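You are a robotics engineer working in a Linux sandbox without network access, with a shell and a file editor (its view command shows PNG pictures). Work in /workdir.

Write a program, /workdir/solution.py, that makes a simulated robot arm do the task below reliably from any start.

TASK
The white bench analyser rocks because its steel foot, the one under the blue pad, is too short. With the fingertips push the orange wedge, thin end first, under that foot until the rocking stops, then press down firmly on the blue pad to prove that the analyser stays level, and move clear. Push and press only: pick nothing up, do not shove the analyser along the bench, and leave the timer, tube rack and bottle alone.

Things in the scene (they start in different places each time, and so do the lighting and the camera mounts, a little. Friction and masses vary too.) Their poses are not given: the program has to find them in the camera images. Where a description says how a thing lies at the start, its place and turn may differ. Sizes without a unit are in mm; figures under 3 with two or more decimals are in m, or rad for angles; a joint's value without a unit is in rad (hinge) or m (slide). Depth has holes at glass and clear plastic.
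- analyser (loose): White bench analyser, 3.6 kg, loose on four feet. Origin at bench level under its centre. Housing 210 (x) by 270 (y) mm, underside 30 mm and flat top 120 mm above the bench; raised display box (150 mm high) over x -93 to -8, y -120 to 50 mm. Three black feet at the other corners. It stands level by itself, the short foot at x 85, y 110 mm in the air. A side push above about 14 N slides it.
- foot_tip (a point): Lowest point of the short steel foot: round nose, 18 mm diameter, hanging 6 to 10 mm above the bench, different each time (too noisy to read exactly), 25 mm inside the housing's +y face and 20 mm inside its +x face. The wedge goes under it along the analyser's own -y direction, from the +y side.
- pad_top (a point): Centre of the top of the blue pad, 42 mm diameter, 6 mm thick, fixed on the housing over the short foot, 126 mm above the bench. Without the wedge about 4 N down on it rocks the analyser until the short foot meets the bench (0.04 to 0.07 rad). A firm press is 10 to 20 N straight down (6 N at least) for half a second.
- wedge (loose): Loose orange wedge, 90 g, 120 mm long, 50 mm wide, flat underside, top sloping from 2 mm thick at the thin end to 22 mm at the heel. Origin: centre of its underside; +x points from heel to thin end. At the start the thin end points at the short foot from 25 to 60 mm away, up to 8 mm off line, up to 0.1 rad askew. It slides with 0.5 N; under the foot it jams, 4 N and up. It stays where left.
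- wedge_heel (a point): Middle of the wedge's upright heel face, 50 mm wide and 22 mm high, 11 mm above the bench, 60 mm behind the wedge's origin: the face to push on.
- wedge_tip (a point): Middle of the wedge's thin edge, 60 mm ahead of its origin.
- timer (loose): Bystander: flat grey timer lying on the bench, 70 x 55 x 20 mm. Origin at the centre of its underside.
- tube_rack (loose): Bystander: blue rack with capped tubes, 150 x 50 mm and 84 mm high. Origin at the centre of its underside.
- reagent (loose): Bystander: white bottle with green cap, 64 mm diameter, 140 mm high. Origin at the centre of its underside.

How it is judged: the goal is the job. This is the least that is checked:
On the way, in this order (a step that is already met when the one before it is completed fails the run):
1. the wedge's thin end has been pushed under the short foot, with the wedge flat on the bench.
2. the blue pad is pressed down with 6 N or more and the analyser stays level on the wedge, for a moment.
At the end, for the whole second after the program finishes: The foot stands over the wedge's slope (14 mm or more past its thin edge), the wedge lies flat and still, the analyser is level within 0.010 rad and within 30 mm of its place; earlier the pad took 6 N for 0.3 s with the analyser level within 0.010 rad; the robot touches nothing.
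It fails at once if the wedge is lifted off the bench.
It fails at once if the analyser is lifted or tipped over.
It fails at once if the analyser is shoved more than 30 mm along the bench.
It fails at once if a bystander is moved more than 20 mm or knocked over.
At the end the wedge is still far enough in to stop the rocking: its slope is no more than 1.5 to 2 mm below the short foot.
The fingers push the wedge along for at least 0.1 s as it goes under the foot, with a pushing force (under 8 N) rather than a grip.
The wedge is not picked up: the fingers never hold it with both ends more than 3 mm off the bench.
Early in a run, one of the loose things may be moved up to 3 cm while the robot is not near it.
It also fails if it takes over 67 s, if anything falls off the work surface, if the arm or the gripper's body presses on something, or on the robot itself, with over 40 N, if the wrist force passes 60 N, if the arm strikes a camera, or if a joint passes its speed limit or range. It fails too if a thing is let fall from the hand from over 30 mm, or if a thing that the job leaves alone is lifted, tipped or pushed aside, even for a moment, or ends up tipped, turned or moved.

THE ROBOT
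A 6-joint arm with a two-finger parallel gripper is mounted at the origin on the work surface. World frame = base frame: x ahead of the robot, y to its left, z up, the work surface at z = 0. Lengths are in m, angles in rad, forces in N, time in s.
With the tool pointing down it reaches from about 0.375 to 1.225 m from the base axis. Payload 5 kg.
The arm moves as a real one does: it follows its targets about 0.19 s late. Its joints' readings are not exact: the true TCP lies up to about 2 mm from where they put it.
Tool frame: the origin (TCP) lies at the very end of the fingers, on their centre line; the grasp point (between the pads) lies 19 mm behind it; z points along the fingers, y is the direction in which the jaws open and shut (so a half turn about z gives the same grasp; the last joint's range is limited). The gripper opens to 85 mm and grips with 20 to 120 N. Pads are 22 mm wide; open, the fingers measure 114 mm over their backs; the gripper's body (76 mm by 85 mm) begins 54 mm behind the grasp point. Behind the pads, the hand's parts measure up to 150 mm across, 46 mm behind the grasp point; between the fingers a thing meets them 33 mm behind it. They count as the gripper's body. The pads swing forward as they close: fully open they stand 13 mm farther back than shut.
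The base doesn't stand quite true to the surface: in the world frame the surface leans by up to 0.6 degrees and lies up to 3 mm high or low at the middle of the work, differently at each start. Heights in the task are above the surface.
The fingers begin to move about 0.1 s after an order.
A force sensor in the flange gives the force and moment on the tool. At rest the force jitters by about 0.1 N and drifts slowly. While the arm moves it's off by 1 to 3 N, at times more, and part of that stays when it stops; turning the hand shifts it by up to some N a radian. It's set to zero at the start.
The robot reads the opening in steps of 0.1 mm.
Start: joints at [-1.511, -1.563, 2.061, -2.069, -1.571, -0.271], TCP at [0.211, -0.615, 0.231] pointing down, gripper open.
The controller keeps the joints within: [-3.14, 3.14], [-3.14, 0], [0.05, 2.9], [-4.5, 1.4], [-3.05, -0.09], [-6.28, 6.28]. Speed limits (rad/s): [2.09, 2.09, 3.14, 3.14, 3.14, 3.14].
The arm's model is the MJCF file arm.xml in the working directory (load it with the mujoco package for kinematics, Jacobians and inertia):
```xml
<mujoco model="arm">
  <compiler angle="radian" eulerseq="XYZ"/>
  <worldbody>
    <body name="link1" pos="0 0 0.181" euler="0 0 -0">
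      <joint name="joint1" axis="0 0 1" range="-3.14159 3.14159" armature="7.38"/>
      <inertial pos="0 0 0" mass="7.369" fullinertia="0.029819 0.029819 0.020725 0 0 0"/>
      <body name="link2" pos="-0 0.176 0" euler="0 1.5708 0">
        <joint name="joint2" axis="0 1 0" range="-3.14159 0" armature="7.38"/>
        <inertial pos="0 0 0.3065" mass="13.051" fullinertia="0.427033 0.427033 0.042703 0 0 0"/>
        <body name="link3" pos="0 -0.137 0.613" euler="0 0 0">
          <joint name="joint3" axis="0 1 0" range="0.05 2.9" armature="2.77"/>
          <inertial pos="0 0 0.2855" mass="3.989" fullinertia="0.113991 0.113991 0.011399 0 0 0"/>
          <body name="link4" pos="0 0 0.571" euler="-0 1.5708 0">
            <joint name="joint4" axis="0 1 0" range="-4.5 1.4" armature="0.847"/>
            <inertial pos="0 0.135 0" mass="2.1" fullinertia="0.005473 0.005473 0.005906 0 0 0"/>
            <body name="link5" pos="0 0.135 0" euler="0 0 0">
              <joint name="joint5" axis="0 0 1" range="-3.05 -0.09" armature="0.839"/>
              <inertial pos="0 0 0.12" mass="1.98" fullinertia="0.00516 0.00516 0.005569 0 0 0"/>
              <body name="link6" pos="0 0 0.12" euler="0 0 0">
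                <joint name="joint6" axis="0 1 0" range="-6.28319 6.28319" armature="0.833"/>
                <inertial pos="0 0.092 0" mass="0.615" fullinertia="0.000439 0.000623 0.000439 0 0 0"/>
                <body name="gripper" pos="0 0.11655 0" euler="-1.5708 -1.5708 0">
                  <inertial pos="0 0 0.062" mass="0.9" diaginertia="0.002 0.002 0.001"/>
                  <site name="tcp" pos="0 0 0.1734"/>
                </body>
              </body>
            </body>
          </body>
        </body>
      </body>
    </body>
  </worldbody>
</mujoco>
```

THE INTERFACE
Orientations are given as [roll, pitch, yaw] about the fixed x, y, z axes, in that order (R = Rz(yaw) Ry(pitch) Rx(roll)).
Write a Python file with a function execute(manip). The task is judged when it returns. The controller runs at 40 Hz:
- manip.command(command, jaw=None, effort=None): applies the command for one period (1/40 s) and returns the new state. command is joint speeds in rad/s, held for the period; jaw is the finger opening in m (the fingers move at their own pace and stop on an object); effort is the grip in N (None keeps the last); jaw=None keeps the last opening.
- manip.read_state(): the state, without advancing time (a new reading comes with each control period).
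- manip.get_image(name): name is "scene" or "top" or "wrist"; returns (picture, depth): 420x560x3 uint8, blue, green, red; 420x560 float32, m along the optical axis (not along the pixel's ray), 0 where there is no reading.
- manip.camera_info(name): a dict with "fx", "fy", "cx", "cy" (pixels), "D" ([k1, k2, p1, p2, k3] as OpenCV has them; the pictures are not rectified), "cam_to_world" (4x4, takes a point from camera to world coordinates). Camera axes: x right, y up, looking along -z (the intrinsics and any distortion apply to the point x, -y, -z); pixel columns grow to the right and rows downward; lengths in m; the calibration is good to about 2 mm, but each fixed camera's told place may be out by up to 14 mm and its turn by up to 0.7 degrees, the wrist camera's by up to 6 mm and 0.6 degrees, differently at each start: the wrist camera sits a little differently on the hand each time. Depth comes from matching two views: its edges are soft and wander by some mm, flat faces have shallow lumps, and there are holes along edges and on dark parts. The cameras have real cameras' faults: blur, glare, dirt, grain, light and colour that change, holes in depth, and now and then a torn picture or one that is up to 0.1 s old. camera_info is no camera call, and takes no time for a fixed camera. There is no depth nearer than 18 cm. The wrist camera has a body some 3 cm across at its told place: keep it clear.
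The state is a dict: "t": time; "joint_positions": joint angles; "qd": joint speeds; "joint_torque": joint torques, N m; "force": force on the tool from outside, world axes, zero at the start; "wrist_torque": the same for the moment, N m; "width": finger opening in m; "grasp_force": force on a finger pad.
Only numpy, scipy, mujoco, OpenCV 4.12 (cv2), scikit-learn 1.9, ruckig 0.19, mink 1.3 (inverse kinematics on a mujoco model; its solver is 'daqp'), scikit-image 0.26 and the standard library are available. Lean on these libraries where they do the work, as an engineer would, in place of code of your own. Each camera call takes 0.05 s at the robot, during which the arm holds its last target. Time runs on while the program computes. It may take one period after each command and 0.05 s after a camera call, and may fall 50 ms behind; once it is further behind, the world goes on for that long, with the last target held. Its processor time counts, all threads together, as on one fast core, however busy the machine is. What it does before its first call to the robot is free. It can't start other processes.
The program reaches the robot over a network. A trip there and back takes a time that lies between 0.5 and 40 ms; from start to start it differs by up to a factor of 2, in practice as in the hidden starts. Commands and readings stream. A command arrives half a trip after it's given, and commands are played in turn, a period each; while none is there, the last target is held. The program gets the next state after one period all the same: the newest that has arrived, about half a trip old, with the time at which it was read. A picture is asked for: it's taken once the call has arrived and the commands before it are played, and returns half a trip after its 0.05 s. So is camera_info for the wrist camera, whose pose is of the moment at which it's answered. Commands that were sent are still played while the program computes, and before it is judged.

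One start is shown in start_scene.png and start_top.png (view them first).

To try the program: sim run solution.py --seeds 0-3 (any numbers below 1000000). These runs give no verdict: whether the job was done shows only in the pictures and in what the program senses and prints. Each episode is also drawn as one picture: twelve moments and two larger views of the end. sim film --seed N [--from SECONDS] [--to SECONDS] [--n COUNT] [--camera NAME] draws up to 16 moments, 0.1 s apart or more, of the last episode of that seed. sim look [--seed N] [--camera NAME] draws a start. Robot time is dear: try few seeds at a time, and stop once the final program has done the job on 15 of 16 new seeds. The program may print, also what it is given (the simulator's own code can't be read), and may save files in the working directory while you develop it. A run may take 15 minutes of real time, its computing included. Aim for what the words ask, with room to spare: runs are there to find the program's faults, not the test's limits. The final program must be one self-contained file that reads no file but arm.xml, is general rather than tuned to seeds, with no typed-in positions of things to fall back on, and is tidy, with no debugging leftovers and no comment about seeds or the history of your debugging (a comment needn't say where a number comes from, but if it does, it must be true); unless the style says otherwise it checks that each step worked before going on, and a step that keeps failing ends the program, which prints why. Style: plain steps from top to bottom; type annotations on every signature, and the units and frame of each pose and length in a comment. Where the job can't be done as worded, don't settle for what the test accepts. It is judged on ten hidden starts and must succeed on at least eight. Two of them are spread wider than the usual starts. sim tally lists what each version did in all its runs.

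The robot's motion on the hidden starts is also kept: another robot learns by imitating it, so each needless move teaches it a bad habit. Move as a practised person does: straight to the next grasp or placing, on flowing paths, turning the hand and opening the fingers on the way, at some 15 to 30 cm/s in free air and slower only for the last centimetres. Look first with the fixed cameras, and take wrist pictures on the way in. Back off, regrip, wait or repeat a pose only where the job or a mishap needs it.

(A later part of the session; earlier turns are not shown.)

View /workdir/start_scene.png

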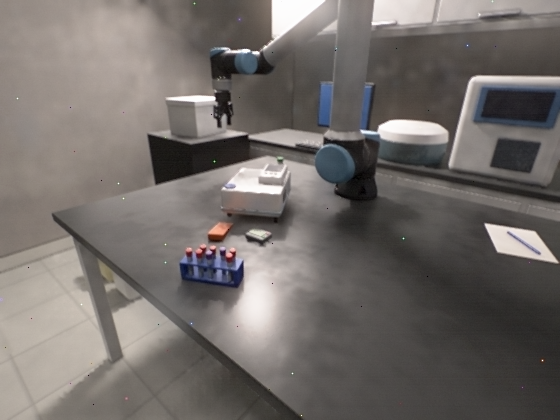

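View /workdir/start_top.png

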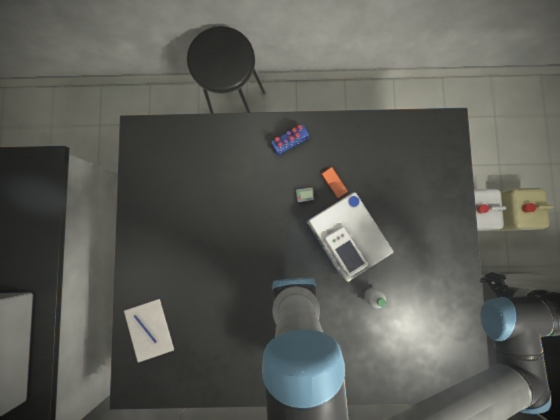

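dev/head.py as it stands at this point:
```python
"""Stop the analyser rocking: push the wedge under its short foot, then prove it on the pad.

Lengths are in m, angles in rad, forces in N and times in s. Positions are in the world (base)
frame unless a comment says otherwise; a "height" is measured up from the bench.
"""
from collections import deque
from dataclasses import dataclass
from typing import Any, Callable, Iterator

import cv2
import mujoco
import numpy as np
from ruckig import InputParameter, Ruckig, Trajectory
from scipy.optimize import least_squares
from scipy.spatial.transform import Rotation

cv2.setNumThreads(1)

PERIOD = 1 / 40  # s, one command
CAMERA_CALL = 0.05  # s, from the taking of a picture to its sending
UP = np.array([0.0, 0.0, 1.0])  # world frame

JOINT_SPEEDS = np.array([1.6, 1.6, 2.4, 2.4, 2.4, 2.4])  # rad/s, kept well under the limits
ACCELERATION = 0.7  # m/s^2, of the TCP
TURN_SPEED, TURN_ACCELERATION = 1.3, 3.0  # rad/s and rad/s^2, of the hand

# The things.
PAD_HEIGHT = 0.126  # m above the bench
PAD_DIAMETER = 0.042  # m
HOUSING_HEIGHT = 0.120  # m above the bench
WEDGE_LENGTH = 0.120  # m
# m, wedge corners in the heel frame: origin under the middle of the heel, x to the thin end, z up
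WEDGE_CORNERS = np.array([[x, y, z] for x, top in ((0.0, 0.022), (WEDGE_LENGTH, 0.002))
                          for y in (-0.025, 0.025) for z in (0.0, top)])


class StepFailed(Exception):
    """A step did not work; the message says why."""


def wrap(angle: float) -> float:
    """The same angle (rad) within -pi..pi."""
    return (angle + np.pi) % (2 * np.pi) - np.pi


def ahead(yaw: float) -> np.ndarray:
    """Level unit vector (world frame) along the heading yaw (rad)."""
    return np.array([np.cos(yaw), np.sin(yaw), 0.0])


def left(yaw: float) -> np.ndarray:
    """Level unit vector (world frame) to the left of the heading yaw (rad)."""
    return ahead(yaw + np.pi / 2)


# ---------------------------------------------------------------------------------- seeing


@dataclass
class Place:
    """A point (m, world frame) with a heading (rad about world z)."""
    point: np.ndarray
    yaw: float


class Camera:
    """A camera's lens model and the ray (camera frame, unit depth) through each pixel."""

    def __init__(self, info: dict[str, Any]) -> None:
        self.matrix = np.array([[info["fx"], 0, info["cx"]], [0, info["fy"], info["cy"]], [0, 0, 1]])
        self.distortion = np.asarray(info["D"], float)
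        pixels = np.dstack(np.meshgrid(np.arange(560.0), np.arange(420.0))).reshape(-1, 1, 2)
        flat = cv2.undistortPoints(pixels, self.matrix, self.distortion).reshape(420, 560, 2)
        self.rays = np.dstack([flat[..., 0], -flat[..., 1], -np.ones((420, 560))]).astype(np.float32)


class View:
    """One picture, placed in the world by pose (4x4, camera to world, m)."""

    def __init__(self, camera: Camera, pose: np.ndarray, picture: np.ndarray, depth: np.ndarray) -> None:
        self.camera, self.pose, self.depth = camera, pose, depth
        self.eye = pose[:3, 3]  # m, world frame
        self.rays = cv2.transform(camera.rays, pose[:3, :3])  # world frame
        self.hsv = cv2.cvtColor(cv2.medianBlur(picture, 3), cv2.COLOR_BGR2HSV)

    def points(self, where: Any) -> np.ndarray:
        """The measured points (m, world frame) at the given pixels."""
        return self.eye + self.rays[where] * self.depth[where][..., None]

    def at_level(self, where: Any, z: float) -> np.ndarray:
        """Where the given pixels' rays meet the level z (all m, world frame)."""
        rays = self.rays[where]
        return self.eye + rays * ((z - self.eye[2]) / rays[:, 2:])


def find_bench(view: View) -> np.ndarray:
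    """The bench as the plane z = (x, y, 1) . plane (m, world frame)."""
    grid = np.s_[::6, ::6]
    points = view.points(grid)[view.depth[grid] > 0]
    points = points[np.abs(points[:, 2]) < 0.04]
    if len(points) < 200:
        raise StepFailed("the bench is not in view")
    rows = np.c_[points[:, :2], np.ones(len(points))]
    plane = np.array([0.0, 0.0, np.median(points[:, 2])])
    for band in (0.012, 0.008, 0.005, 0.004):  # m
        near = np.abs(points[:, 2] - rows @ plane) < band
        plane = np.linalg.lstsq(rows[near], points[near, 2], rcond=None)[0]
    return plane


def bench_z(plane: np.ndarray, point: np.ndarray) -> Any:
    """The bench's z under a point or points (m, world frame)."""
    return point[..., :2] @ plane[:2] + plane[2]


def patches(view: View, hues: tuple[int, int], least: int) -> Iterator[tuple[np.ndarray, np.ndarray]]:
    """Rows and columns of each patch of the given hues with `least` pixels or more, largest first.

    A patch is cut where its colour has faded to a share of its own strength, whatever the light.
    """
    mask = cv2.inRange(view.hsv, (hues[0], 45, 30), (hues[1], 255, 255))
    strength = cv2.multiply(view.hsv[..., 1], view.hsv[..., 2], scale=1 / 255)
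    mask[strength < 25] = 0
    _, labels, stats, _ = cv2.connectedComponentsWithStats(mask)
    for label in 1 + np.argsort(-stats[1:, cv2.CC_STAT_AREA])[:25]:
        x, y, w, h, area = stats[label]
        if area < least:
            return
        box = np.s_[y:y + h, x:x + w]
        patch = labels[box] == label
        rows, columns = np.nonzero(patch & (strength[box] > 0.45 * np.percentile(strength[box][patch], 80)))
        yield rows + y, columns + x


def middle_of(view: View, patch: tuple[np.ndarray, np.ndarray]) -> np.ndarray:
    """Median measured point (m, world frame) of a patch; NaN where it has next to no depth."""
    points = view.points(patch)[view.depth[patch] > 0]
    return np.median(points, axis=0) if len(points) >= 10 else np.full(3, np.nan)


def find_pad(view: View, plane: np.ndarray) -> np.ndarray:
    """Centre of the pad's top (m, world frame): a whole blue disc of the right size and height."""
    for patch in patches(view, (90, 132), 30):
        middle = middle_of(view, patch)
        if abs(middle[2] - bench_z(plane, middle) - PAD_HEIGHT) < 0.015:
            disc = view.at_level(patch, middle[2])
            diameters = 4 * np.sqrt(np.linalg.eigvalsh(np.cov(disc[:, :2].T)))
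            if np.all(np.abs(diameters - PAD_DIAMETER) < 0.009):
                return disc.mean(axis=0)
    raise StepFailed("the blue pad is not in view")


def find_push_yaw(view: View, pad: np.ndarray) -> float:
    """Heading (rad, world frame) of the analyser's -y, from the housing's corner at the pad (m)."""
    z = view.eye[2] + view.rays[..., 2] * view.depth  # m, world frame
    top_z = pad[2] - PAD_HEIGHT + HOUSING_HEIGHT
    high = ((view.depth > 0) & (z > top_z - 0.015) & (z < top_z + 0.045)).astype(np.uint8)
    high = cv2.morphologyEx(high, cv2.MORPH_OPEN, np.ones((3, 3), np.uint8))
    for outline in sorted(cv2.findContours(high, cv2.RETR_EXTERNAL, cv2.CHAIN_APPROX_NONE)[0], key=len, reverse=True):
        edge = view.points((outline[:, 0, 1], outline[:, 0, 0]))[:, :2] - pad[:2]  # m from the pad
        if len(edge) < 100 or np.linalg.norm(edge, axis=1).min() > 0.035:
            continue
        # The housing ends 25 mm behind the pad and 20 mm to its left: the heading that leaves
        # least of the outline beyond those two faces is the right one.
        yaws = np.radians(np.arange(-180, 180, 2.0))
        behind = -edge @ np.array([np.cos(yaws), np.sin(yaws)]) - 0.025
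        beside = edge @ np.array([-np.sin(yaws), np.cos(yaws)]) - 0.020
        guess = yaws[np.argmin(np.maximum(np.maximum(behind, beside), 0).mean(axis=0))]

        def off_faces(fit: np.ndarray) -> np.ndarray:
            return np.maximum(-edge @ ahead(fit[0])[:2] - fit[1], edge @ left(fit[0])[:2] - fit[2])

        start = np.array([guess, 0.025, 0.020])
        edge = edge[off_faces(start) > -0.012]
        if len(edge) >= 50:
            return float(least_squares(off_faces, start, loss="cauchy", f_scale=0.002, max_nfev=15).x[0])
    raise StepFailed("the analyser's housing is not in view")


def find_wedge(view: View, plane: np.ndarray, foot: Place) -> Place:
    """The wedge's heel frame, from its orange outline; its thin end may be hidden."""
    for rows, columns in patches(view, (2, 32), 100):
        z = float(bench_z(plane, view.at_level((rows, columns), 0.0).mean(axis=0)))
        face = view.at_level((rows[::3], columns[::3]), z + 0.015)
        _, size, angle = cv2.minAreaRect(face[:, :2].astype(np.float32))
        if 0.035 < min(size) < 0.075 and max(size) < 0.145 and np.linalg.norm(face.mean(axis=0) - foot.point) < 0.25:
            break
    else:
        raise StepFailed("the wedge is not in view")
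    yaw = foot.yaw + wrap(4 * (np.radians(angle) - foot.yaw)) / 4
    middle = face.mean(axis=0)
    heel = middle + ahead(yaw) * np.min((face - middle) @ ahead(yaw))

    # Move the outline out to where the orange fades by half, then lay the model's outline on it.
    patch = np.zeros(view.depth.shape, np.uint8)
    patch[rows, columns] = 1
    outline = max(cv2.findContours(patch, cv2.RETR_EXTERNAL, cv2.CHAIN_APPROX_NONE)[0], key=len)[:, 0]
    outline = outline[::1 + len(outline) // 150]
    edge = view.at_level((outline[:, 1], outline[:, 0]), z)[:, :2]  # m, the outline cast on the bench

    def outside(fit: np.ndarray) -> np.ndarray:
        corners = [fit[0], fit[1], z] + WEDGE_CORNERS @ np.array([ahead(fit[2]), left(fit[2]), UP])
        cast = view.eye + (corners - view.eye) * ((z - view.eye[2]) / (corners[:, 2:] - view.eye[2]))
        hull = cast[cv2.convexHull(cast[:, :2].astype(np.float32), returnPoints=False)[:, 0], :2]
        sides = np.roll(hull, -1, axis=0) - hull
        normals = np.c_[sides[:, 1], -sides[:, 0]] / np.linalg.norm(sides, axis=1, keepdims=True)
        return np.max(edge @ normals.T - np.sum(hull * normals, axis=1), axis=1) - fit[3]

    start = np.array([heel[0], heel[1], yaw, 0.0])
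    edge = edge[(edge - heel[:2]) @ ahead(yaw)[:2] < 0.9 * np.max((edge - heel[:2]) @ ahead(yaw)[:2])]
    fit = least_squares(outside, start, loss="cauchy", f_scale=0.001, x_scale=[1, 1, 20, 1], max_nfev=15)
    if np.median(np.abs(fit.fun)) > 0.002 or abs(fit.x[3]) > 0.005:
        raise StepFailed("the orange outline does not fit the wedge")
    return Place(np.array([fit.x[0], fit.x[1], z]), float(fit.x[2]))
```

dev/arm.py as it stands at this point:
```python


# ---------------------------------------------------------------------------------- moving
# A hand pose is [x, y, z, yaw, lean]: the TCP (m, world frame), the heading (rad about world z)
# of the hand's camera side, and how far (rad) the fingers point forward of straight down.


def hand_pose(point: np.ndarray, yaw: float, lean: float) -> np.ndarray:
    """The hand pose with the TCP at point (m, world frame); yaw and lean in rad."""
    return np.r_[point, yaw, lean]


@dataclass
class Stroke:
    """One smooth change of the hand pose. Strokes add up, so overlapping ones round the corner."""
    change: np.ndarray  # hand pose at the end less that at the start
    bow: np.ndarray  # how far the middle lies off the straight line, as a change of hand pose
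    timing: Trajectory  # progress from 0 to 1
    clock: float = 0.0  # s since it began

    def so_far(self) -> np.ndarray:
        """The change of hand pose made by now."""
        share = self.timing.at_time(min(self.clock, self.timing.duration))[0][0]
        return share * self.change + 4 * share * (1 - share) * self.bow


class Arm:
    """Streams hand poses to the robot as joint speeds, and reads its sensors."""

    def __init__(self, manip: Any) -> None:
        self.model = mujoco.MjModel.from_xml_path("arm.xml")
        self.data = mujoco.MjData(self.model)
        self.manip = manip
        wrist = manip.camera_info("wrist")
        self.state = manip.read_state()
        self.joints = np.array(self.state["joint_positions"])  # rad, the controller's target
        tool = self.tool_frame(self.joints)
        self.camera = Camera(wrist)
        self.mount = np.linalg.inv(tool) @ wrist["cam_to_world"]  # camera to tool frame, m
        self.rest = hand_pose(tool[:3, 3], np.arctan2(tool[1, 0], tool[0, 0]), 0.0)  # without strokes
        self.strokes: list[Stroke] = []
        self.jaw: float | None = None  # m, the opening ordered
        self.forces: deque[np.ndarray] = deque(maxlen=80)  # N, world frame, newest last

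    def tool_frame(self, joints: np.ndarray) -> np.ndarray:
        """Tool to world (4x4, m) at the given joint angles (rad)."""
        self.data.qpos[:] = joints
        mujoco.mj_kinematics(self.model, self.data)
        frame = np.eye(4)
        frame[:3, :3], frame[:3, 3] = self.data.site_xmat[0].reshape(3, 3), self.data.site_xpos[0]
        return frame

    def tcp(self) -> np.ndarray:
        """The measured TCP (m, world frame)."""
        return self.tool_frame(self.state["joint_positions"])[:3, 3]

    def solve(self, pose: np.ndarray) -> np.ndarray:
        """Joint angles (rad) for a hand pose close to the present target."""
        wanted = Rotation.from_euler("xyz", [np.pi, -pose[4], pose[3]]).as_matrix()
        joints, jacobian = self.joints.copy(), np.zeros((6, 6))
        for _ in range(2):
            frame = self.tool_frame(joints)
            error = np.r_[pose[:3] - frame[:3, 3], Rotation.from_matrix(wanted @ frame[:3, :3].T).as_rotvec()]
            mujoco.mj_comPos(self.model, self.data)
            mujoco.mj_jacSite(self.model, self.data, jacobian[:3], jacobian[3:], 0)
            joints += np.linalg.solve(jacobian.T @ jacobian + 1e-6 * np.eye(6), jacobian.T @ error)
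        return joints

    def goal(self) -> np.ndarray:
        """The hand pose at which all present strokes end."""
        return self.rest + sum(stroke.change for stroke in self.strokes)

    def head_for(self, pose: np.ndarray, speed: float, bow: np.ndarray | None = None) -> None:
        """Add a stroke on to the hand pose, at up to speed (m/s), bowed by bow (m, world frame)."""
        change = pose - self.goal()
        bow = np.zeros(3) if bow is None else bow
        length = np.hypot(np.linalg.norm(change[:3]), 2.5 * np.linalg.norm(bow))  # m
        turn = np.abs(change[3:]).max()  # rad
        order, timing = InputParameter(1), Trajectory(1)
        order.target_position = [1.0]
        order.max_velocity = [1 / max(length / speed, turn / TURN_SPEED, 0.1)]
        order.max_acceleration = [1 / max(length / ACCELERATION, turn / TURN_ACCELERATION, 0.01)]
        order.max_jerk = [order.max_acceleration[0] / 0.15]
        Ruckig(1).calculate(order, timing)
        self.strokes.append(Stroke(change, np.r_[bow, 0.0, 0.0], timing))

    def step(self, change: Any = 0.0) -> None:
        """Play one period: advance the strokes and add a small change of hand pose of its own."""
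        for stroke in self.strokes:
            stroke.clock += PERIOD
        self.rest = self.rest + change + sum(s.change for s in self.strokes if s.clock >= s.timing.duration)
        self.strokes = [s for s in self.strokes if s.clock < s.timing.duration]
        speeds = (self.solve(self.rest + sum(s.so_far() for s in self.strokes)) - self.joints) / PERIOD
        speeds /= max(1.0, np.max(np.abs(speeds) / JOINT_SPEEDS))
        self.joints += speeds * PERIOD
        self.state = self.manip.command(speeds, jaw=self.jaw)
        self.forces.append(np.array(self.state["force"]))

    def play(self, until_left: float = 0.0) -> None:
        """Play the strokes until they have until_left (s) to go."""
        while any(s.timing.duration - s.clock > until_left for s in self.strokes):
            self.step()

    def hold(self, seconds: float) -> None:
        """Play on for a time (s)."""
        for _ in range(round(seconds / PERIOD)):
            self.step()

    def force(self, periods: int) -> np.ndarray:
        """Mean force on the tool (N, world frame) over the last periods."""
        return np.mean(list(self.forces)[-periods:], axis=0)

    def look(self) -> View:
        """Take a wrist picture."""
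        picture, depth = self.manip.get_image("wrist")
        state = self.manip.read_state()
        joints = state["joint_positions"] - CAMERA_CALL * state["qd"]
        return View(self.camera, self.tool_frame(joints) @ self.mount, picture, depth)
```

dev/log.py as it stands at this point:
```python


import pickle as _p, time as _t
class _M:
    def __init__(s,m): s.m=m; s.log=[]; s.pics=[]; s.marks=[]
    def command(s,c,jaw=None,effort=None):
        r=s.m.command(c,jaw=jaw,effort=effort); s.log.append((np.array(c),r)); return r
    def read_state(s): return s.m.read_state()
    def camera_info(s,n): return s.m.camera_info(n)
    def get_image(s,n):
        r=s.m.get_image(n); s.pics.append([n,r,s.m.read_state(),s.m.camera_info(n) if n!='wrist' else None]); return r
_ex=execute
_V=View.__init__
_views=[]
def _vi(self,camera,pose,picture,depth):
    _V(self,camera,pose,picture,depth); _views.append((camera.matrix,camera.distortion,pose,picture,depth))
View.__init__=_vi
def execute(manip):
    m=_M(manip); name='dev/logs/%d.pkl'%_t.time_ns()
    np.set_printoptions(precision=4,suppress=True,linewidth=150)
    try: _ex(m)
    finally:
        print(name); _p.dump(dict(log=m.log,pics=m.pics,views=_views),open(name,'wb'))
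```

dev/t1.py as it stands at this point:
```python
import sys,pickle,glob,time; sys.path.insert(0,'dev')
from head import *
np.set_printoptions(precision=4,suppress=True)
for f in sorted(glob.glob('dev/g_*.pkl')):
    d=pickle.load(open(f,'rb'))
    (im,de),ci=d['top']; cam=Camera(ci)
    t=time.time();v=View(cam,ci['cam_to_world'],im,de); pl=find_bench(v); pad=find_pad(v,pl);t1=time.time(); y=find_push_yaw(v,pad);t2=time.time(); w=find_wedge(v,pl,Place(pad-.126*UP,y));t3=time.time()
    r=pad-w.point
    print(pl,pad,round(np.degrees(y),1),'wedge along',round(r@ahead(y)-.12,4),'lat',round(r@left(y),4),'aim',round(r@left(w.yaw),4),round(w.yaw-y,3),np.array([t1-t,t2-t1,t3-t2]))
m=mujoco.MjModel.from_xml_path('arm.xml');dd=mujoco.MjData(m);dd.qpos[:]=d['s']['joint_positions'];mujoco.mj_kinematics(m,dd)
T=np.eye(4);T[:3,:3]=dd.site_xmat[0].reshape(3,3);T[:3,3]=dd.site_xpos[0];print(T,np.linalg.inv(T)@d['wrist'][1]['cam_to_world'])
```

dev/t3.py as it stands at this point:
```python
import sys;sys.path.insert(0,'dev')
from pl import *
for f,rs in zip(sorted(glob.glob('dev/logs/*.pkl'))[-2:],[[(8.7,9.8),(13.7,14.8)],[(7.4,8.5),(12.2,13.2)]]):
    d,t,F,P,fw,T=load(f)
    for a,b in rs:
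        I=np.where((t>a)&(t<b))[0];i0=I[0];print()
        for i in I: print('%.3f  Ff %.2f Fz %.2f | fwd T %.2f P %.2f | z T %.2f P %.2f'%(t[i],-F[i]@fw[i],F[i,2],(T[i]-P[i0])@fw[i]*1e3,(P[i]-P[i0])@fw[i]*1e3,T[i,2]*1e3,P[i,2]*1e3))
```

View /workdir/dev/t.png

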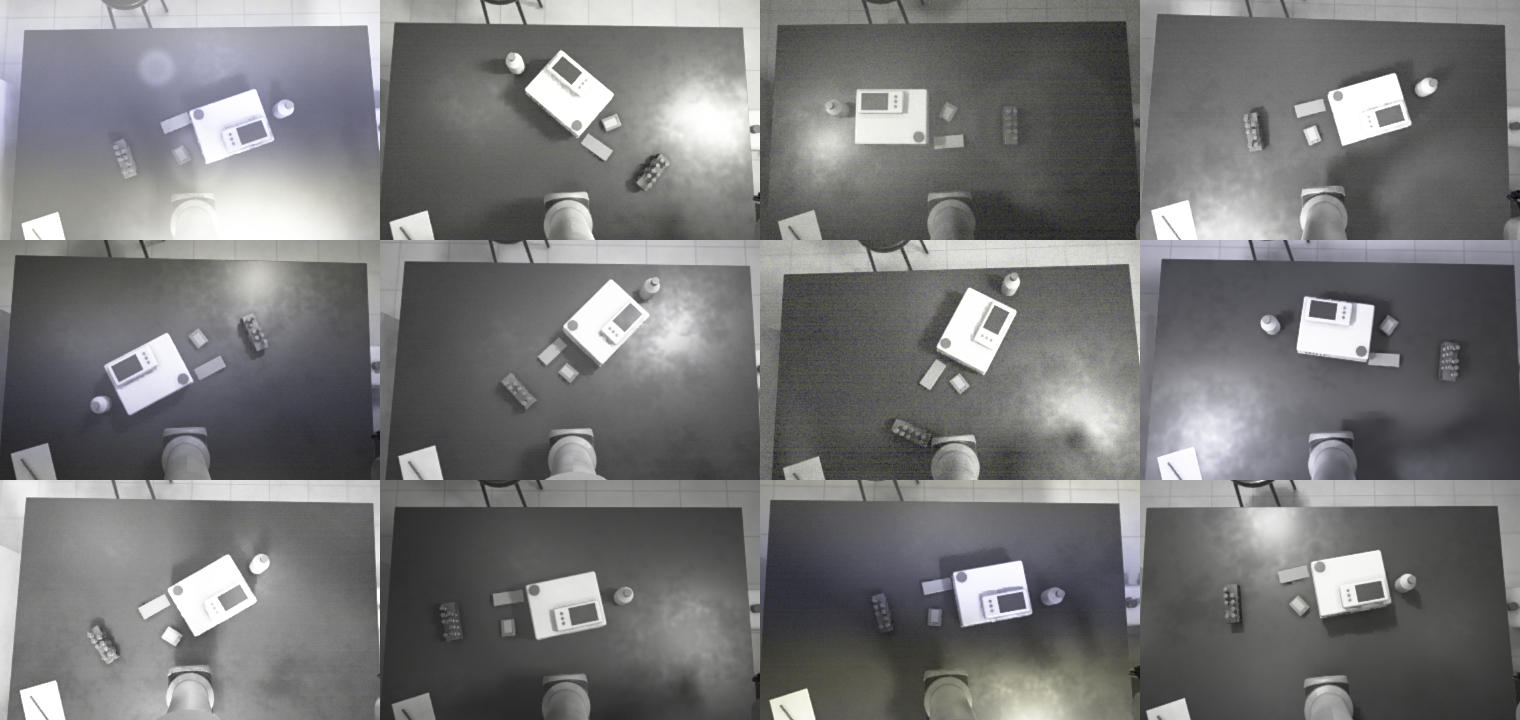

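```bash
cd /workdir; cat > solution.py <<'E'
"""Stop the analyser rocking: push the wedge under its short foot, then prove it on the pad.

Lengths are in m, angles in rad, forces in N and times in s. Positions are in the world (base)
frame unless a comment says otherwise. A height is measured up from the bench, a yaw about world z.
"""
from collections import deque
from dataclasses import dataclass
from typing import Any, Iterator

import cv2
import mujoco
import numpy as np
from ruckig import InputParameter, Ruckig, Trajectory
from scipy.optimize import least_squares
from scipy.spatial.transform import Rotation

cv2.setNumThreads(1)

UP = np.array([0.0, 0.0, 1.0])  # world frame
TRIES = 3  # of a picture, and of the push with its proof

# The robot.
PERIOD = 1 / 40  # s, one command
CAMERA_CALL = 0.05  # s, from the taking of a picture to its sending
JOINT_SPEEDS = np.array([1.6, 1.6, 2.4, 2.4, 2.4, 2.4])  # rad/s, well under the limits
ACCELERATION = 0.7  # m/s^2, of the TCP
TURN_SPEED, TURN_ACCELERATION = 1.5, 3.0  # rad/s and rad/s^2, of the hand
BASE_CLEARANCE = 0.47  # m from the base axis, at the middle of the flight to the work
FINGER_FRONT = 0.011  # m, from the TCP forward to the edge of the fingertips

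# The things.
HOUSING_UNDERSIDE, HOUSING_TOP, PAD_HEIGHT = 0.030, 0.120, 0.126  # m, heights
PAD_DIAMETER = 0.042  # m
PAD_INSET = 0.025  # m, of the pad's centre from the housing's +x and +y faces, as pictures show it
FOOT_INSET_X, FOOT_INSET_Y = 0.020, 0.025  # m, of the short foot from those faces
WEDGE_LENGTH = 0.120  # m
WEDGE_BALANCE = 0.043  # m, from the heel forward to the wedge's centre of mass
# m, in the heel frame: origin on the bench under the middle of the heel, x to the thin end, z up
WEDGE_CORNERS = np.array([[x, y, z] for x, top in ((0.0, 0.022), (WEDGE_LENGTH, 0.002))
                          for y in (-0.025, 0.025) for z in (0.0, top)])

# The look from which the wrist camera takes in the pad and the whole wedge.
LOOK_BACK, LOOK_Z = 0.145, 0.24  # m, TCP behind the foot and above the base
LOOK_LEAN = 0.42  # rad

# The push. A depth is how far the wedge's thin edge has gone past the foot.
PUSH_OPENING = 0.022  # m: two fingertips set apart on the heel keep the wedge from slewing
PUSH_HEIGHT = 0.0115  # m, TCP at the middle of the heel
PUSH_LEAN = 0.17  # rad, keeps the hand and its camera away from the housing
PUSH_GAP = 0.018  # m, between fingertips and heel as they come down
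PUSH_SPEED, PUSH_CREEP = 0.06, 0.012  # m/s, before and within the depths at which it may jam
PUSH_ACCELERATION = 0.15  # m/s^2
PUSH_RADIUS = 0.13  # m, the tightest curve along which the wedge is steered
CREEP_DEPTH = 0.017  # m
JAM_DEPTHS = (0.012, 0.062)  # m: a foot 6 to 10 mm up meets the slope at 24 to 48 mm, plus errors
JAM_FORCE = 2.7  # N, over the force of free sliding

# The press.
HOVER, PRESS_GAP = 0.040, 0.007  # m, TCP above the pad at the top of the arc and where it slows
PRESS_CREEP = 0.005  # m/s
TOUCH_FORCE, FIRM_FORCE, PRESS_FORCE = 2.2, 10.0, 14.0  # N
PRESS_GAIN = 1e-4  # m/s for each N of force error
PRESS_TIME = 0.8  # s, at FIRM_FORCE or more
MOST_SINK = 0.001  # m at the pad, which is 0.0075 rad of rocking


class StepFailed(Exception):
    """A step did not work; the message says why."""


@dataclass
class Place:
    """A point on the bench with a heading."""
    point: np.ndarray  # m, world frame
    yaw: float  # rad


def wrap(angle: float) -> float:
    """The same angle (rad) within -pi..pi."""
    return (angle + np.pi) % (2 * np.pi) - np.pi


def heading(vector: np.ndarray) -> float:
    """The yaw (rad) of a vector in the world frame."""
    return float(np.arctan2(vector[1], vector[0]))


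def ahead(yaw: float) -> np.ndarray:
    """Level unit vector (world frame) along the yaw (rad)."""
    return np.array([np.cos(yaw), np.sin(yaw), 0.0])


def left(yaw: float) -> np.ndarray:
    """Level unit vector (world frame) to the left of the yaw (rad)."""
    return ahead(yaw + np.pi / 2)


# ------------------------------------------------------------------------------------------ seeing


class Lens:
    """The ray through each of a camera's pixels."""

    def __init__(self, info: dict[str, Any]) -> None:
        matrix = np.array([[info["fx"], 0, info["cx"]], [0, info["fy"], info["cy"]], [0, 0, 1]])
        pixels = np.dstack(np.meshgrid(np.arange(560.0), np.arange(420.0))).reshape(-1, 1, 2)
        flat = cv2.undistortPoints(pixels, matrix, np.asarray(info["D"], float)).reshape(420, 560, 2)
        # camera frame, per unit of depth
        self.rays = np.dstack([flat[..., 0], -flat[..., 1], -np.ones((420, 560))]).astype(np.float32)


class View:
    """One picture with its depth (m), placed by pose (4x4, camera to world, m), and its bench."""

    def __init__(self, lens: Lens, pose: np.ndarray, picture: np.ndarray, depth: np.ndarray) -> None:
        self.depth = depth
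        self.eye = pose[:3, 3]  # m, world frame
        self.rays = cv2.transform(lens.rays, pose[:3, :3])  # world frame
        smooth = cv2.medianBlur(picture, 3).astype(np.int16)
        self.warmth = smooth[..., 2] - smooth[..., 0]  # red less blue: high on orange, low on blue
        self.bench = self.fit_bench()

    def points(self, pixels: Any) -> np.ndarray:
        """The measured points (m, world frame) at the pixels."""
        return self.eye + self.rays[pixels] * self.depth[pixels][..., None]

    def fit_bench(self) -> np.ndarray:
        """The bench as the plane z = (x, y, 1) . plane (m, world frame)."""
        grid = np.s_[::6, ::6]
        points = self.points(grid)[self.depth[grid] > 0]
        points = points[np.abs(points[:, 2]) < 0.04]
        if len(points) < 200:
            raise StepFailed("the bench is not in view")
        rows = np.c_[points[:, :2], np.ones(len(points))]
        plane = np.array([0.0, 0.0, np.median(points[:, 2])])
        for band in (0.012, 0.008, 0.005, 0.004):  # m
            near = np.abs(points[:, 2] - rows @ plane) < band
            plane = np.linalg.lstsq(rows[near], points[near, 2], rcond=None)[0]
        return plane

    def height(self, points: np.ndarray) -> np.ndarray:
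        """The height (m) of points (m, world frame)."""
        return points[..., 2] - points[..., :2] @ self.bench[:2] - self.bench[2]

    def cast(self, rays: np.ndarray, height: float) -> np.ndarray:
        """Where rays from the eye (world frame) come down to a height (m), in m, world frame."""
        climb = rays[:, 2] - rays[:, :2] @ self.bench[:2]
        return self.eye + rays * ((height - self.height(self.eye)) / climb)[:, None]

    def lies_at(self, pixels: Any, height: float) -> bool:
        """False if the depth puts the pixels well away from a height (m)."""
        points = self.points(pixels)[self.depth[pixels] > 0]
        return len(points) < 10 or abs(np.median(self.height(points)) - height) < 0.018


def patches(colour: np.ndarray, least: int, fade: float) -> Iterator[tuple[np.ndarray, np.ndarray]]:
    """Rows and columns of each patch of `least` pixels or more that is strong in colour.

    A patch ends where its colour falls to the share `fade` of its lead over the surroundings,
    so that its outline does not depend on the light.
    """
    for level in (110, 70, 40, 22):
        _, cores, stats, _ = cv2.connectedComponentsWithStats((colour > level).astype(np.uint8))
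        for label in 1 + np.argsort(-stats[1:, cv2.CC_STAT_AREA])[:12]:
            x, y, width, height, area = stats[label]
            if area < least:
                break
            reach = max(width, height)
            top, side = max(y - reach, 0), max(x - reach, 0)
            box = np.s_[top:y + height + reach, side:x + width + reach]
            core = cores[box] == label
            ground = np.percentile(colour[box][::3, ::3], 35)
            limit = ground + fade * (np.percentile(colour[box][core], 70) - ground)
            labels = cv2.connectedComponents((colour[box] >= limit).astype(np.uint8))[1]
            rows, columns = np.nonzero(labels == labels[core][np.argmax(colour[box][core])])
            if len(rows) >= least:
                yield rows + top, columns + side


def find_pad(view: View) -> np.ndarray:
    """Centre of the pad's top (m, world frame): a blue disc, half of it or more in view."""
    for patch in patches(-view.warmth, 25, 0.5):
        disc = view.cast(view.rays[patch], PAD_HEIGHT)
        hull = cv2.convexHull(disc[:, :2].astype(np.float32))
        centre, radius = cv2.minEnclosingCircle(hull)
        if (0.75 < 2 * radius / PAD_DIAMETER < 1.25 and cv2.contourArea(hull) > 0.5 * np.pi * radius ** 2
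                and view.lies_at(patch, PAD_HEIGHT)):
            return np.r_[centre, disc[:, 2].mean()]
    raise StepFailed("the blue pad is not in view")


def find_foot(view: View, pad: np.ndarray) -> Place:
    """The bench under the short foot, heading along the analyser's -y; pad in m, world frame."""
    below_pad = pad[2] - view.eye[2] - view.rays[..., 2] * view.depth  # m
    high = (view.depth > 0) & (below_pad < 0.021) & (below_pad > -0.040)
    high = cv2.morphologyEx(high.astype(np.uint8), cv2.MORPH_OPEN, np.ones((3, 3), np.uint8))
    for outline in cv2.findContours(high, cv2.RETR_EXTERNAL, cv2.CHAIN_APPROX_NONE)[0]:
        edge = (view.points((outline[:, 0, 1], outline[:, 0, 0])) - pad)[:, :2]  # m, from the pad
        if len(edge) < 100 or np.linalg.norm(edge, axis=1).min() > 0.04:
            continue

        def beyond(fit: np.ndarray) -> np.ndarray:
            """How far (m) the outline lies outside the corner; fit is the yaw and two insets."""
            return np.maximum(-edge @ ahead(fit[0])[:2] - fit[1], edge @ left(fit[0])[:2] - fit[2])

        # The pad sits in a corner: only one heading leaves none of the housing outside it.
        guesses = [np.array([yaw, PAD_INSET, PAD_INSET]) for yaw in np.linspace(-np.pi, np.pi, 120)]
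        guess = min(guesses, key=lambda fit: np.maximum(beyond(fit), 0).sum())
        edge = edge[beyond(guess) > -0.012]
        if len(edge) >= 50:
            yaw = least_squares(beyond, guess, loss="cauchy", f_scale=0.002, max_nfev=15).x[0]
            return Place(pad + (PAD_INSET - FOOT_INSET_X) * left(yaw) - PAD_HEIGHT * UP, yaw)
    raise StepFailed("the analyser's housing is not in view")


def find_wedge(view: View, foot: Place) -> Place:
    """The wedge's heel frame, from its orange outline; its thin end may be under the housing."""

    def before_housing(rays: np.ndarray) -> np.ndarray:
        """How far (m) rays (world frame) pass outside the +y face, which mirrors the orange."""
        passes = [(foot.point - view.cast(rays, h)) @ ahead(foot.yaw) for h in (HOUSING_UNDERSIDE, HOUSING_TOP)]
        return np.minimum(*passes) - FOOT_INSET_Y

    for rows, columns in patches(view.warmth, 400, 0.33):
        clear = before_housing(view.rays[rows, columns]) > 0.003
        mask = np.zeros(view.depth.shape, np.uint8)
        mask[rows[clear], columns[clear]] = 1
        if clear.sum() < 400 or not view.lies_at((rows[clear], columns[clear]), 0.012):
            continue
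        outline = max(cv2.findContours(mask, cv2.RETR_EXTERNAL, cv2.CHAIN_APPROX_NONE)[0], key=len)[:, 0]
        rays = view.rays[outline[:, 1], outline[:, 0]][::1 + len(outline) // 200]
        rays = rays[before_housing(rays) > 0.008]
        if len(rays) < 30:
            continue

        # A first guess from the box around the outline, then the model's outline laid on it.
        rim = view.cast(rays, 0.018)  # m, world frame
        centre, size, degrees = cv2.minAreaRect(rim[:, :2].astype(np.float32))
        middle = np.r_[centre, rim[:, 2].mean() - 0.018]  # m, world frame
        if min(size) < 0.025 or max(size) > 0.15 or np.linalg.norm(middle - foot.point) > 0.25:
            continue
        yaw = foot.yaw + wrap(4 * (np.radians(degrees) - foot.yaw)) / 4
        along = (rim - middle) @ ahead(yaw)  # m
        heel = middle + along.min() * ahead(yaw)  # m, world frame
        edge = view.cast(rays[along < along.max() - 0.008], 0.0)[:, :2]  # m, world frame

        def outside(fit: np.ndarray) -> np.ndarray:
            """How far (m) the outline lies outside the model; fit is x, y, yaw and the blur."""
            corners = [fit[0], fit[1], heel[2]] + WEDGE_CORNERS @ np.array([ahead(fit[2]), left(fit[2]), UP])
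            cast = view.cast(corners - view.eye, 0.0)[:, :2]
            hull = cast[cv2.convexHull(cast.astype(np.float32), returnPoints=False)[:, 0]]
            sides = np.roll(hull, -1, axis=0) - hull
            normals = np.c_[sides[:, 1], -sides[:, 0]] / np.linalg.norm(sides, axis=1, keepdims=True)
            return np.max(edge @ normals.T - np.sum(hull * normals, axis=1), axis=1) - fit[3]

        fit = least_squares(outside, [heel[0], heel[1], yaw, 0.0], loss="cauchy", f_scale=0.001,
                            x_scale=[1, 1, 20, 1], max_nfev=15)
        if np.median(np.abs(fit.fun)) < 0.0015 and abs(fit.x[3]) < 0.005:
            return Place(np.r_[fit.x[:2], heel[2]], fit.x[2])
    raise StepFailed("the wedge is not in view")


# ------------------------------------------------------------------------------------------ moving
# A hand pose is [x, y, z, yaw, lean]: the TCP (m, world frame), the yaw (rad) of the hand's camera
# side, and how far (rad) the fingers point forward of straight down.


@dataclass
class Stroke:
    """One smooth change of hand pose. Strokes add up, so two that overlap round their corner."""
    change: np.ndarray  # hand pose at the end less that at the start
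    bow: np.ndarray  # how far the middle lies off the straight line, as a change of hand pose
    timing: Trajectory  # progress from 0 to 1
    clock: float = 0.0  # s since it began

    def so_far(self) -> np.ndarray:
        """The change of hand pose made by now."""
        share = self.timing.at_time(self.clock)[0][0]
        return share * self.change + 4 * share * (1 - share) * self.bow

    def time_left(self) -> float:
        """Time (s) until it ends."""
        return self.timing.duration - self.clock


class Arm:
    """Streams hand poses to the robot as joint speeds, and reads its sensors."""

    def __init__(self, manip: Any) -> None:
        self.model = mujoco.MjModel.from_xml_path("arm.xml")
        self.data = mujoco.MjData(self.model)
        self.manip = manip
        wrist = manip.camera_info("wrist")
        self.state = manip.read_state()
        self.joints = np.array(self.state["joint_positions"])  # rad, the controller's target
        tool = self.tool_frame(self.joints)
        self.lens = Lens(wrist)
        self.mount = np.linalg.inv(tool) @ wrist["cam_to_world"]  # 4x4, camera to tool frame, m
        self.rest = np.r_[tool[:3, 3], heading(tool[:3, 0]), 0.0]  # hand pose without the strokes
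        self.strokes: list[Stroke] = []
        self.jaw: float | None = None  # m, the opening ordered
        self.forces: deque[np.ndarray] = deque(maxlen=80)  # N, world frame, newest last

    def tool_frame(self, joints: np.ndarray) -> np.ndarray:
        """Tool to world (4x4, m) at the joint angles (rad)."""
        self.data.qpos[:] = joints
        mujoco.mj_kinematics(self.model, self.data)
        frame = np.eye(4)
        frame[:3, :3], frame[:3, 3] = self.data.site_xmat[0].reshape(3, 3), self.data.site_xpos[0]
        return frame

    def tcp(self) -> np.ndarray:
        """The measured TCP (m, world frame)."""
        return self.tool_frame(self.state["joint_positions"])[:3, 3]

    def solve(self, pose: np.ndarray) -> np.ndarray:
        """Joint angles (rad) for a hand pose close to the present target."""
        wanted = Rotation.from_euler("xyz", [np.pi, -pose[4], pose[3]]).as_matrix()
        joints, jacobian = self.joints.copy(), np.zeros((6, 6))
        for _ in range(2):
            frame = self.tool_frame(joints)
            turn = Rotation.from_matrix(wanted @ frame[:3, :3].T).as_rotvec()
            mujoco.mj_comPos(self.model, self.data)
            mujoco.mj_jacSite(self.model, self.data, jacobian[:3], jacobian[3:], 0)
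            joints += np.linalg.lstsq(jacobian, np.r_[pose[:3] - frame[:3, 3], turn], rcond=1e-3)[0]
        if np.any(joints < self.model.jnt_range[:, 0]) or np.any(joints > self.model.jnt_range[:, 1]):
            raise StepFailed("the place is out of the arm's reach")
        return joints

    def goal(self) -> np.ndarray:
        """The hand pose at which the present strokes end."""
        return self.rest + sum(stroke.change for stroke in self.strokes)

    def head_for(self, point: np.ndarray, yaw: float, lean: float, speed: float,
                 bow: np.ndarray = np.zeros(3)) -> None:
        """Add a stroke to point, bowed by bow (both m, world frame), at up to speed (m/s)."""
        change = np.r_[point, yaw, lean] - self.goal()
        length = np.hypot(np.linalg.norm(change[:3]), 2.5 * np.linalg.norm(bow))  # m
        turn = np.abs(change[3:]).max()  # rad
        order, timing = InputParameter(1), Trajectory(1)
        order.target_position = [1.0]
        order.max_velocity = [1 / max(length / speed, turn / TURN_SPEED, 0.1)]
        order.max_acceleration = [1 / max(length / ACCELERATION, turn / TURN_ACCELERATION, 0.01)]
        order.max_jerk = [order.max_acceleration[0] / 0.1]
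        Ruckig(1).calculate(order, timing)
        self.strokes.append(Stroke(change, np.r_[bow, 0.0, 0.0], timing))

    def shift(self, offset: np.ndarray, speed: float) -> None:
        """Add a stroke that moves the goal by offset (m, world frame) at up to speed (m/s)."""
        goal = self.goal()
        self.head_for(goal[:3] + offset, goal[3], goal[4], speed)

    def step(self, offset: np.ndarray = np.zeros(3), turn: float = 0.0) -> None:
        """Play one period of the strokes, with a further offset (m, world frame) and yaw (rad)."""
        for stroke in self.strokes:
            stroke.clock += PERIOD
        self.rest += np.r_[offset, turn, 0.0] + sum(s.change for s in self.strokes if s.time_left() <= 0)
        self.strokes = [s for s in self.strokes if s.time_left() > 0]
        speeds = (self.solve(self.rest + sum(s.so_far() for s in self.strokes)) - self.joints) / PERIOD
        speeds /= max(1.0, np.max(np.abs(speeds) / JOINT_SPEEDS))
        self.joints += speeds * PERIOD
        self.state = self.manip.command(speeds, jaw=self.jaw)
        self.forces.append(np.array(self.state["force"]))

    def play(self, until_left: float = 0.0) -> None:
        """Play the strokes until they have no more than until_left (s) to go."""
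        while any(stroke.time_left() > until_left for stroke in self.strokes):
            self.step()

    def play_for(self, seconds: float) -> None:
        """Play on for a time (s)."""
        for _ in range(round(seconds / PERIOD)):
            self.step()

    def force(self, periods: int) -> np.ndarray:
        """Median force on the tool (N, world frame) over the last periods."""
        return np.median(list(self.forces)[-periods:], axis=0)

    def look(self) -> View:
        """Take a wrist picture."""
        picture, depth = self.manip.get_image("wrist")
        state = self.manip.read_state()
        joints = state["joint_positions"] - CAMERA_CALL * state["qd"]  # rad, when it was taken
        return View(self.lens, self.tool_frame(joints) @ self.mount, picture, depth)


# ------------------------------------------------------------------------------------------- steps


def survey(manip: Any) -> Place:
    """Find the short foot roughly with the fixed cameras."""
    for name in ("top",) * TRIES + ("scene",) * TRIES:
        info = manip.camera_info(name)
        try:
            view = View(Lens(info), info["cam_to_world"], *manip.get_image(name))
            return find_foot(view, find_pad(view))
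        except StepFailed as failure:
            reason = failure
    raise StepFailed(f"from the fixed cameras, {reason}")


def fly_in_and_look(arm: Arm, foot: Place) -> tuple[np.ndarray, Place, Place]:
    """Fly in over the wedge; return the pad (m, world frame), the foot and the wedge seen from there."""
    start = arm.goal()
    point = np.r_[(foot.point - LOOK_BACK * ahead(foot.yaw))[:2], LOOK_Z]  # m, world frame
    carried = start[3] + heading(point) - heading(start)  # rad, the yaw if only the base turned
    middle = np.r_[(start[:2] + point[:2]) / 2, 0.0]  # m, world frame
    clearance = min(BASE_CLEARANCE, np.linalg.norm(start[:2]), np.linalg.norm(point[:2]))  # m
    bow = middle * max(0.0, clearance / np.linalg.norm(middle) - 1)  # m, world frame
    arm.head_for(point, carried + wrap(foot.yaw - carried), LOOK_LEAN, 0.29, bow)
    arm.play()
    for _ in range(2 * TRIES):
        arm.play_for(0.075)
        try:
            view = arm.look()
            pad = find_pad(view)
            foot = find_foot(view, pad)
            return pad, foot, find_wedge(view, foot)
        except StepFailed as failure:
            reason = failure
    raise StepFailed(f"from the wrist camera, {reason}")


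def come_down_behind(arm: Arm, foot: Place, wedge: Place) -> None:
    """Bring the fingertips down behind the heel, checking on the way that it is still there."""

    def aim_behind(heel: Place) -> None:
        """Head for the place behind the heel at which the push begins."""
        point = heel.point - (PUSH_GAP + FINGER_FRONT) * ahead(heel.yaw)  # m, world frame
        point[2] = wedge.point[2] + PUSH_HEIGHT
        arm.head_for(point, arm.goal()[3] + wrap(heel.yaw - arm.goal()[3]), PUSH_LEAN, 0.2)

    arm.jaw = PUSH_OPENING
    aim_behind(wedge)
    arm.play(until_left=0.6)
    try:
        seen = find_wedge(arm.look(), foot)
    except StepFailed:
        seen = wedge  # a spoilt picture is no sign that it has moved
    if np.linalg.norm((seen.point - wedge.point)[:2]) > 0.012 or abs(wrap(seen.yaw - wedge.yaw)) > 0.1:
        aim_behind(seen)
    arm.play(until_left=0.1)


def push_until_jammed(arm: Arm, foot: Place) -> None:
    """Push the wedge along, steering it at the foot, until it jams there."""
    lever = FINGER_FRONT + WEDGE_BALANCE  # m, from the TCP forward to the wedge's centre of mass
    speed, travelled, periods = 0.0, 0.0, 12  # m/s, m, and the length of the force's history
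    while True:
        tcp, yaw = arm.goal()[:3], arm.goal()[3]
        depth = FINGER_FRONT + WEDGE_LENGTH - (foot.point - tcp) @ ahead(yaw)  # m
        if depth > JAM_DEPTHS[1]:
            raise StepFailed("the wedge went in all the way without meeting the foot")

        # The sensor reads worse at speed, and only a force that stays at rest is a jam.
        sliding = arm.force(periods)  # N, world frame
        if (sliding - arm.force(3)) @ ahead(yaw) > JAM_FORCE + 30 * max(speed - PUSH_CREEP, 0.0):
            for _ in range(3):
                arm.step(-0.04 * speed * ahead(yaw))  # take back most of the target's lead
            arm.play_for(0.2)
            if (sliding - arm.force(5)) @ ahead(yaw) > JAM_FORCE:
                if depth < JAM_DEPTHS[0]:
                    raise StepFailed("the wedge stuck before its slope was under the foot")
                return
            speed = 0.0

        braking = np.sqrt(PUSH_CREEP ** 2 + 2 * PUSH_ACCELERATION * max(CREEP_DEPTH - depth, 0.0))  # m/s
        speed = min(PUSH_SPEED, braking, speed + PUSH_ACCELERATION * PERIOD)
        stride = speed * PERIOD  # m
        turn = 0.0  # rad, about the wedge's centre of mass, which then never slides sideways
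        if travelled > PUSH_GAP:
            off_aim = wrap(heading(foot.point - tcp - lever * ahead(yaw)) - yaw)  # rad
            turn = stride * np.clip(off_aim / 0.025, -1 / PUSH_RADIUS, 1 / PUSH_RADIUS)
        arm.step(stride * ahead(yaw) - lever * turn * left(yaw), turn)
        travelled, periods = travelled + stride, periods + 1


def leave_heel(arm: Arm, z: float) -> None:
    """Start back off the heel, so as not to drag it up, and then up to z (m, world frame)."""
    arm.shift(-0.012 * ahead(arm.goal()[3]), 0.1)
    arm.play(until_left=0.15)
    arm.shift((z - arm.goal()[2]) * UP, 0.25)


def arc_to_pad(arm: Arm, pad: np.ndarray) -> None:
    """Swing from the heel to just above the pad (m, world frame), shutting the fingers."""
    leave_heel(arm, pad[2] + HOVER)
    arm.play(until_left=0.5)
    arm.jaw = 0.0
    arm.head_for(pad + HOVER * UP, arm.goal()[3], 0.0, 0.2)
    arm.play(until_left=0.2)
    arm.shift((PRESS_GAP - HOVER) * UP, 0.07)
    arm.play_for(0.25)
    try:
        off = (find_pad(arm.look()) - pad) * [1, 1, 0]  # m, world frame
    except StepFailed:
        off = np.zeros(3)  # a spoilt picture is no sign that it has moved
    if np.linalg.norm(off) > 0.008:
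        arm.shift(off, 0.1)
    arm.play(until_left=0.1)


def press_pad(arm: Arm, pad: np.ndarray) -> None:
    """Press straight down on the pad (m, world frame), and check that it does not give way."""
    touch_z, touching = arm.tcp()[2], False  # m, world frame: the TCP when last free of the pad
    zero, firm_for = arm.force(10), 0.0  # N, world frame, and s
    for _ in range(round(8.0 / PERIOD)):
        force = arm.force(1) - zero  # N, world frame
        if force[2] < TOUCH_FORCE:
            zero, touch_z, touching = arm.force(20), arm.tcp()[2], False
            if touch_z < pad[2] - 0.012:
                raise StepFailed("the fingers did not meet the pad")
            arm.step(-PRESS_CREEP * PERIOD * UP)
        elif not touching:
            touching = True
            arm.step(0.1 * PRESS_CREEP * UP)  # the pad is hard: take back part of the target's lead
        else:
            arm.step(PRESS_GAIN * PERIOD * (force - PRESS_FORCE * UP))
        if touch_z - arm.tcp()[2] > MOST_SINK:
            raise StepFailed("the analyser still rocks under the press")
        firm_for = firm_for + PERIOD if force[2] >= FIRM_FORCE else 0.0
        if firm_for >= PRESS_TIME:
            return
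    raise StepFailed("the press did not become firm")


def wedge_and_prove(arm: Arm, foot: Place) -> None:
    """One try at the job from a rough place of the foot; it ends with the hand on its way up."""
    pad, foot, wedge = fly_in_and_look(arm, foot)
    come_down_behind(arm, foot, wedge)
    try:
        push_until_jammed(arm, foot)
    except StepFailed:
        leave_heel(arm, LOOK_Z)
        raise
    arc_to_pad(arm, pad)
    try:
        press_pad(arm, pad)
    finally:
        arm.shift(0.10 * UP, 0.2)


def execute(manip: Any) -> None:
    """Do the job, or say why it could not be done."""
    arm = Arm(manip)
    try:
        foot = survey(manip)
    except StepFailed as failure:
        print(f"Stopped: {failure}.")
        return
    for _ in range(TRIES):
        try:
            wedge_and_prove(arm, foot)
        except StepFailed as failure:
            print(f"Try failed: {failure}.")
            arm.play(until_left=0.3)
        else:
            arm.play()
            print("Done: the wedge jammed under the foot and the analyser stayed level under the press.")
            return
    arm.play()
    print(f"Stopped: the job failed {TRIES} times, for the reasons above.")
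E
cat > dev/log.py <<'E'


import pickle as _p, time as _t
class _M:
    def __init__(s,m): s.m=m; s.log=[]; s.pics=[]
    def command(s,c,jaw=None,effort=None):
        r=s.m.command(c,jaw=jaw,effort=effort); s.log.append((np.array(c),r)); return r
    def read_state(s): return s.m.read_state()
    def camera_info(s,n): return s.m.camera_info(n)
    def get_image(s,n):
        r=s.m.get_image(n); s.pics.append([n,r,s.m.read_state(),s.m.camera_info(n) if n!='wrist' else None]); return r
_ex=execute
_V=View.__init__
_views=[];_S={}
def _vi(self,lens,pose,picture,depth):
    _views.append((None,None,pose,picture,depth)); _V(self,lens,pose,picture,depth)
View.__init__=_vi
_fw=find_wedge
def find_wedge(v,foot):
    try: w=_fw(v,foot)
    except StepFailed as e: print('  !',e); raise
    r=foot.point-w.point; print('  wedge',w.point,'yaw %.2f along %.4f lat %.4f aim %.4f dyaw %.3f'%(foot.yaw,r@ahead(foot.yaw)-.12,r@left(foot.yaw),r@left(w.yaw),wrap(w.yaw-foot.yaw))); return w
_fp=find_pad
def find_pad(v):
    try: p=_fp(v)
    except StepFailed as e: print('  !',e); raise
    print('  pad',p); return p
_pu=push_until_jammed
def push_until_jammed(arm,foot):
    n=len(arm.manip.log)
    try: _pu(arm,foot)
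    finally:
        y=arm.goal()[3]; F=-np.array([s['force'] for c,s in arm.manip.log[n:]])@ahead(y); F-=np.median(F[-80:])
        print('  push t %.1f depth %.4f lat %.4f dyaw %.3f Fpeak %.1f Fend %.1f noise max %.1f'%(arm.state['t'],.131-(foot.point-arm.tcp())@ahead(y),(foot.point-arm.tcp())@left(y),wrap(y-foot.yaw),F[-20:].max(),F[-4:].mean(),F[:-25].max() if len(F)>26 else 0))
_pr=press_pad
def press_pad(arm,pad):
    n=len(arm.manip.log)
    try: _pr(arm,pad)
    finally:
        L=arm.manip.log[n:];F=np.array([s['force'] for c,s in L]); z=np.array([arm.tool_frame(s['joint_positions'])[2,3] for c,s in L])
        i=max(np.argmax(F[:,2]-np.median(F[:10,2])>3.5)-2,1); F-=np.median(F[max(i-15,0):i],axis=0)
        print('  press t %.1f dz %.4f sink %.4f peak %.1f latpeak %.1f end'%(arm.state['t'],z[i]-pad[2],z[i]-z[-1],F[:,2].max(),np.linalg.norm(F[:,:2],axis=1).max()),F[-4:].mean(0))
def execute(manip):
    m=_M(manip); name='dev/logs/%d.pkl'%_t.time_ns()
    np.set_printoptions(precision=4,suppress=True,linewidth=150)
    try: _ex(m)
    finally:
        print(name); _p.dump(dict(log=m.log,pics=m.pics,views=_views),open(name,'wb'))
E
cat > dev/t5.py <<'E'
import sys,pickle,glob,time; sys.path.insert(0,'.')
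from solution import *
np.set_printoptions(precision=4,suppress=True,linewidth=150)
for f in sorted(glob.glob('dev/g_*.pkl')):
    d=pickle.load(open(f,'rb')); wl=Lens(d['wrist'][1])
    for n in('top','scene'):
        (im,de),ci=d[n]
        try:
            v=View(Lens(ci),ci['cam_to_world'],im,de);t=time.time();p=find_pad(v);ft=find_foot(v,p);print(n,ft,'%.3f'%(time.time()-t))
        except StepFailed as e: print(n,e)
for f in sorted(glob.glob('dev/logs/*.pkl')):
    d=pickle.load(open(f,'rb'));ci=d['pics'][0][3];tl=Lens(ci);R=[];bad=0;ft=None
    for (_,_,pose,im,de),pic in zip(d['views'],d['pics']) if len(d['views'])==len(d['pics']) else zip(d['views'],['top']+['w']*9):
        if pose[2,3]>1:
            try: v=View(tl,pose,im,de);p=find_pad(v);x=find_foot(v,p);R.append(np.r_[x.point,x.yaw])
            except StepFailed: bad+=1
        else:
            t=time.time();v=View(wl,pose,im,de)
            try:
                if ft is None: p=find_pad(v);ft=find_foot(v,p)
                w=find_wedge(v,ft);r=ft.point-w.point;print('   w',w.point,'%.3f %.3f lat %.4f t %.3f'%(ft.yaw,w.yaw,r@left(ft.yaw),time.time()-t))
            except StepFailed as e: print(e)
    print(bad,np.mean(R,0),np.ptp(R,axis=0))
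E
python3 dev/t5.py
```

```text
top Place(point=array([ 0.4432, -0.0999,  0.0043]), yaw=np.float64(2.1651555744661946)) 0.012
scene the blue pad is not in view
top Place(point=array([ 0.5143, -0.047 ,  0.0054]), yaw=np.float64(0.8665785219765767)) 0.004
scene the blue pad is not in view
top Place(point=array([0.5196, 0.0356, 0.0116]), yaw=np.float64(-1.5000582895059302)) 0.005
scene Place(point=array([0.5113, 0.0398, 0.0122]), yaw=np.float64(-1.496479877522493)) 0.007
top Place(point=array([ 0.5516,  0.0106, -0.0094]), yaw=np.float64(2.5577601092986004)) 0.004
scene Place(point=array([ 0.5709, -0.0078, -0.0102]), yaw=np.float64(2.549499240237655)) 0.006
top Place(point=array([ 0.5177, -0.0093, -0.0052]), yaw=np.float64(-1.786451145947855)) 0.005
scene Place(point=array([ 0.5273, -0.0091,  0.0106]), yaw=np.float64(-1.7669247851781777)) 0.006
top Place(point=array([ 0.6692,  0.0382, -0.0078]), yaw=np.float64(-1.61868313282881)) 0.005
scene Place(point=array([0.6808, 0.0411, 0.0054]), yaw=np.float64(-1.59397259331836)) 0.006
   w [0.5038 0.2123 0.004 ] -1.489 -1.478 lat -0.0084 t 0.012
0 [ 0.5196  0.0356  0.0116 -1.5001] [0. 0. 0. 0.]
   w [ 0.7112 -0.1125 -0.0003] 2.559 2.574 lat -0.0005 t 0.011
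   w [ 0.711  -0.1128 -0.002 ] 2.559 2.570 lat -0.0009 t 0.007
Traceback (most recent call last):
  File "/workdir/dev/t5.py", line 18, in <module>
    t=time.time();v=View(wl,pose,im,de)
                    ~~~~^^^^^^^^^^^^^^^
  File "/workdir/solution.py", line 121, in __init__
    self.bench = self.fit_bench()
                 ~~~~~~~~~~~~~~^^
  File "/workdir/solution.py", line 133, in fit_bench
    raise StepFailed("the bench is not in view")
solution.StepFailed: the bench is not in view
```

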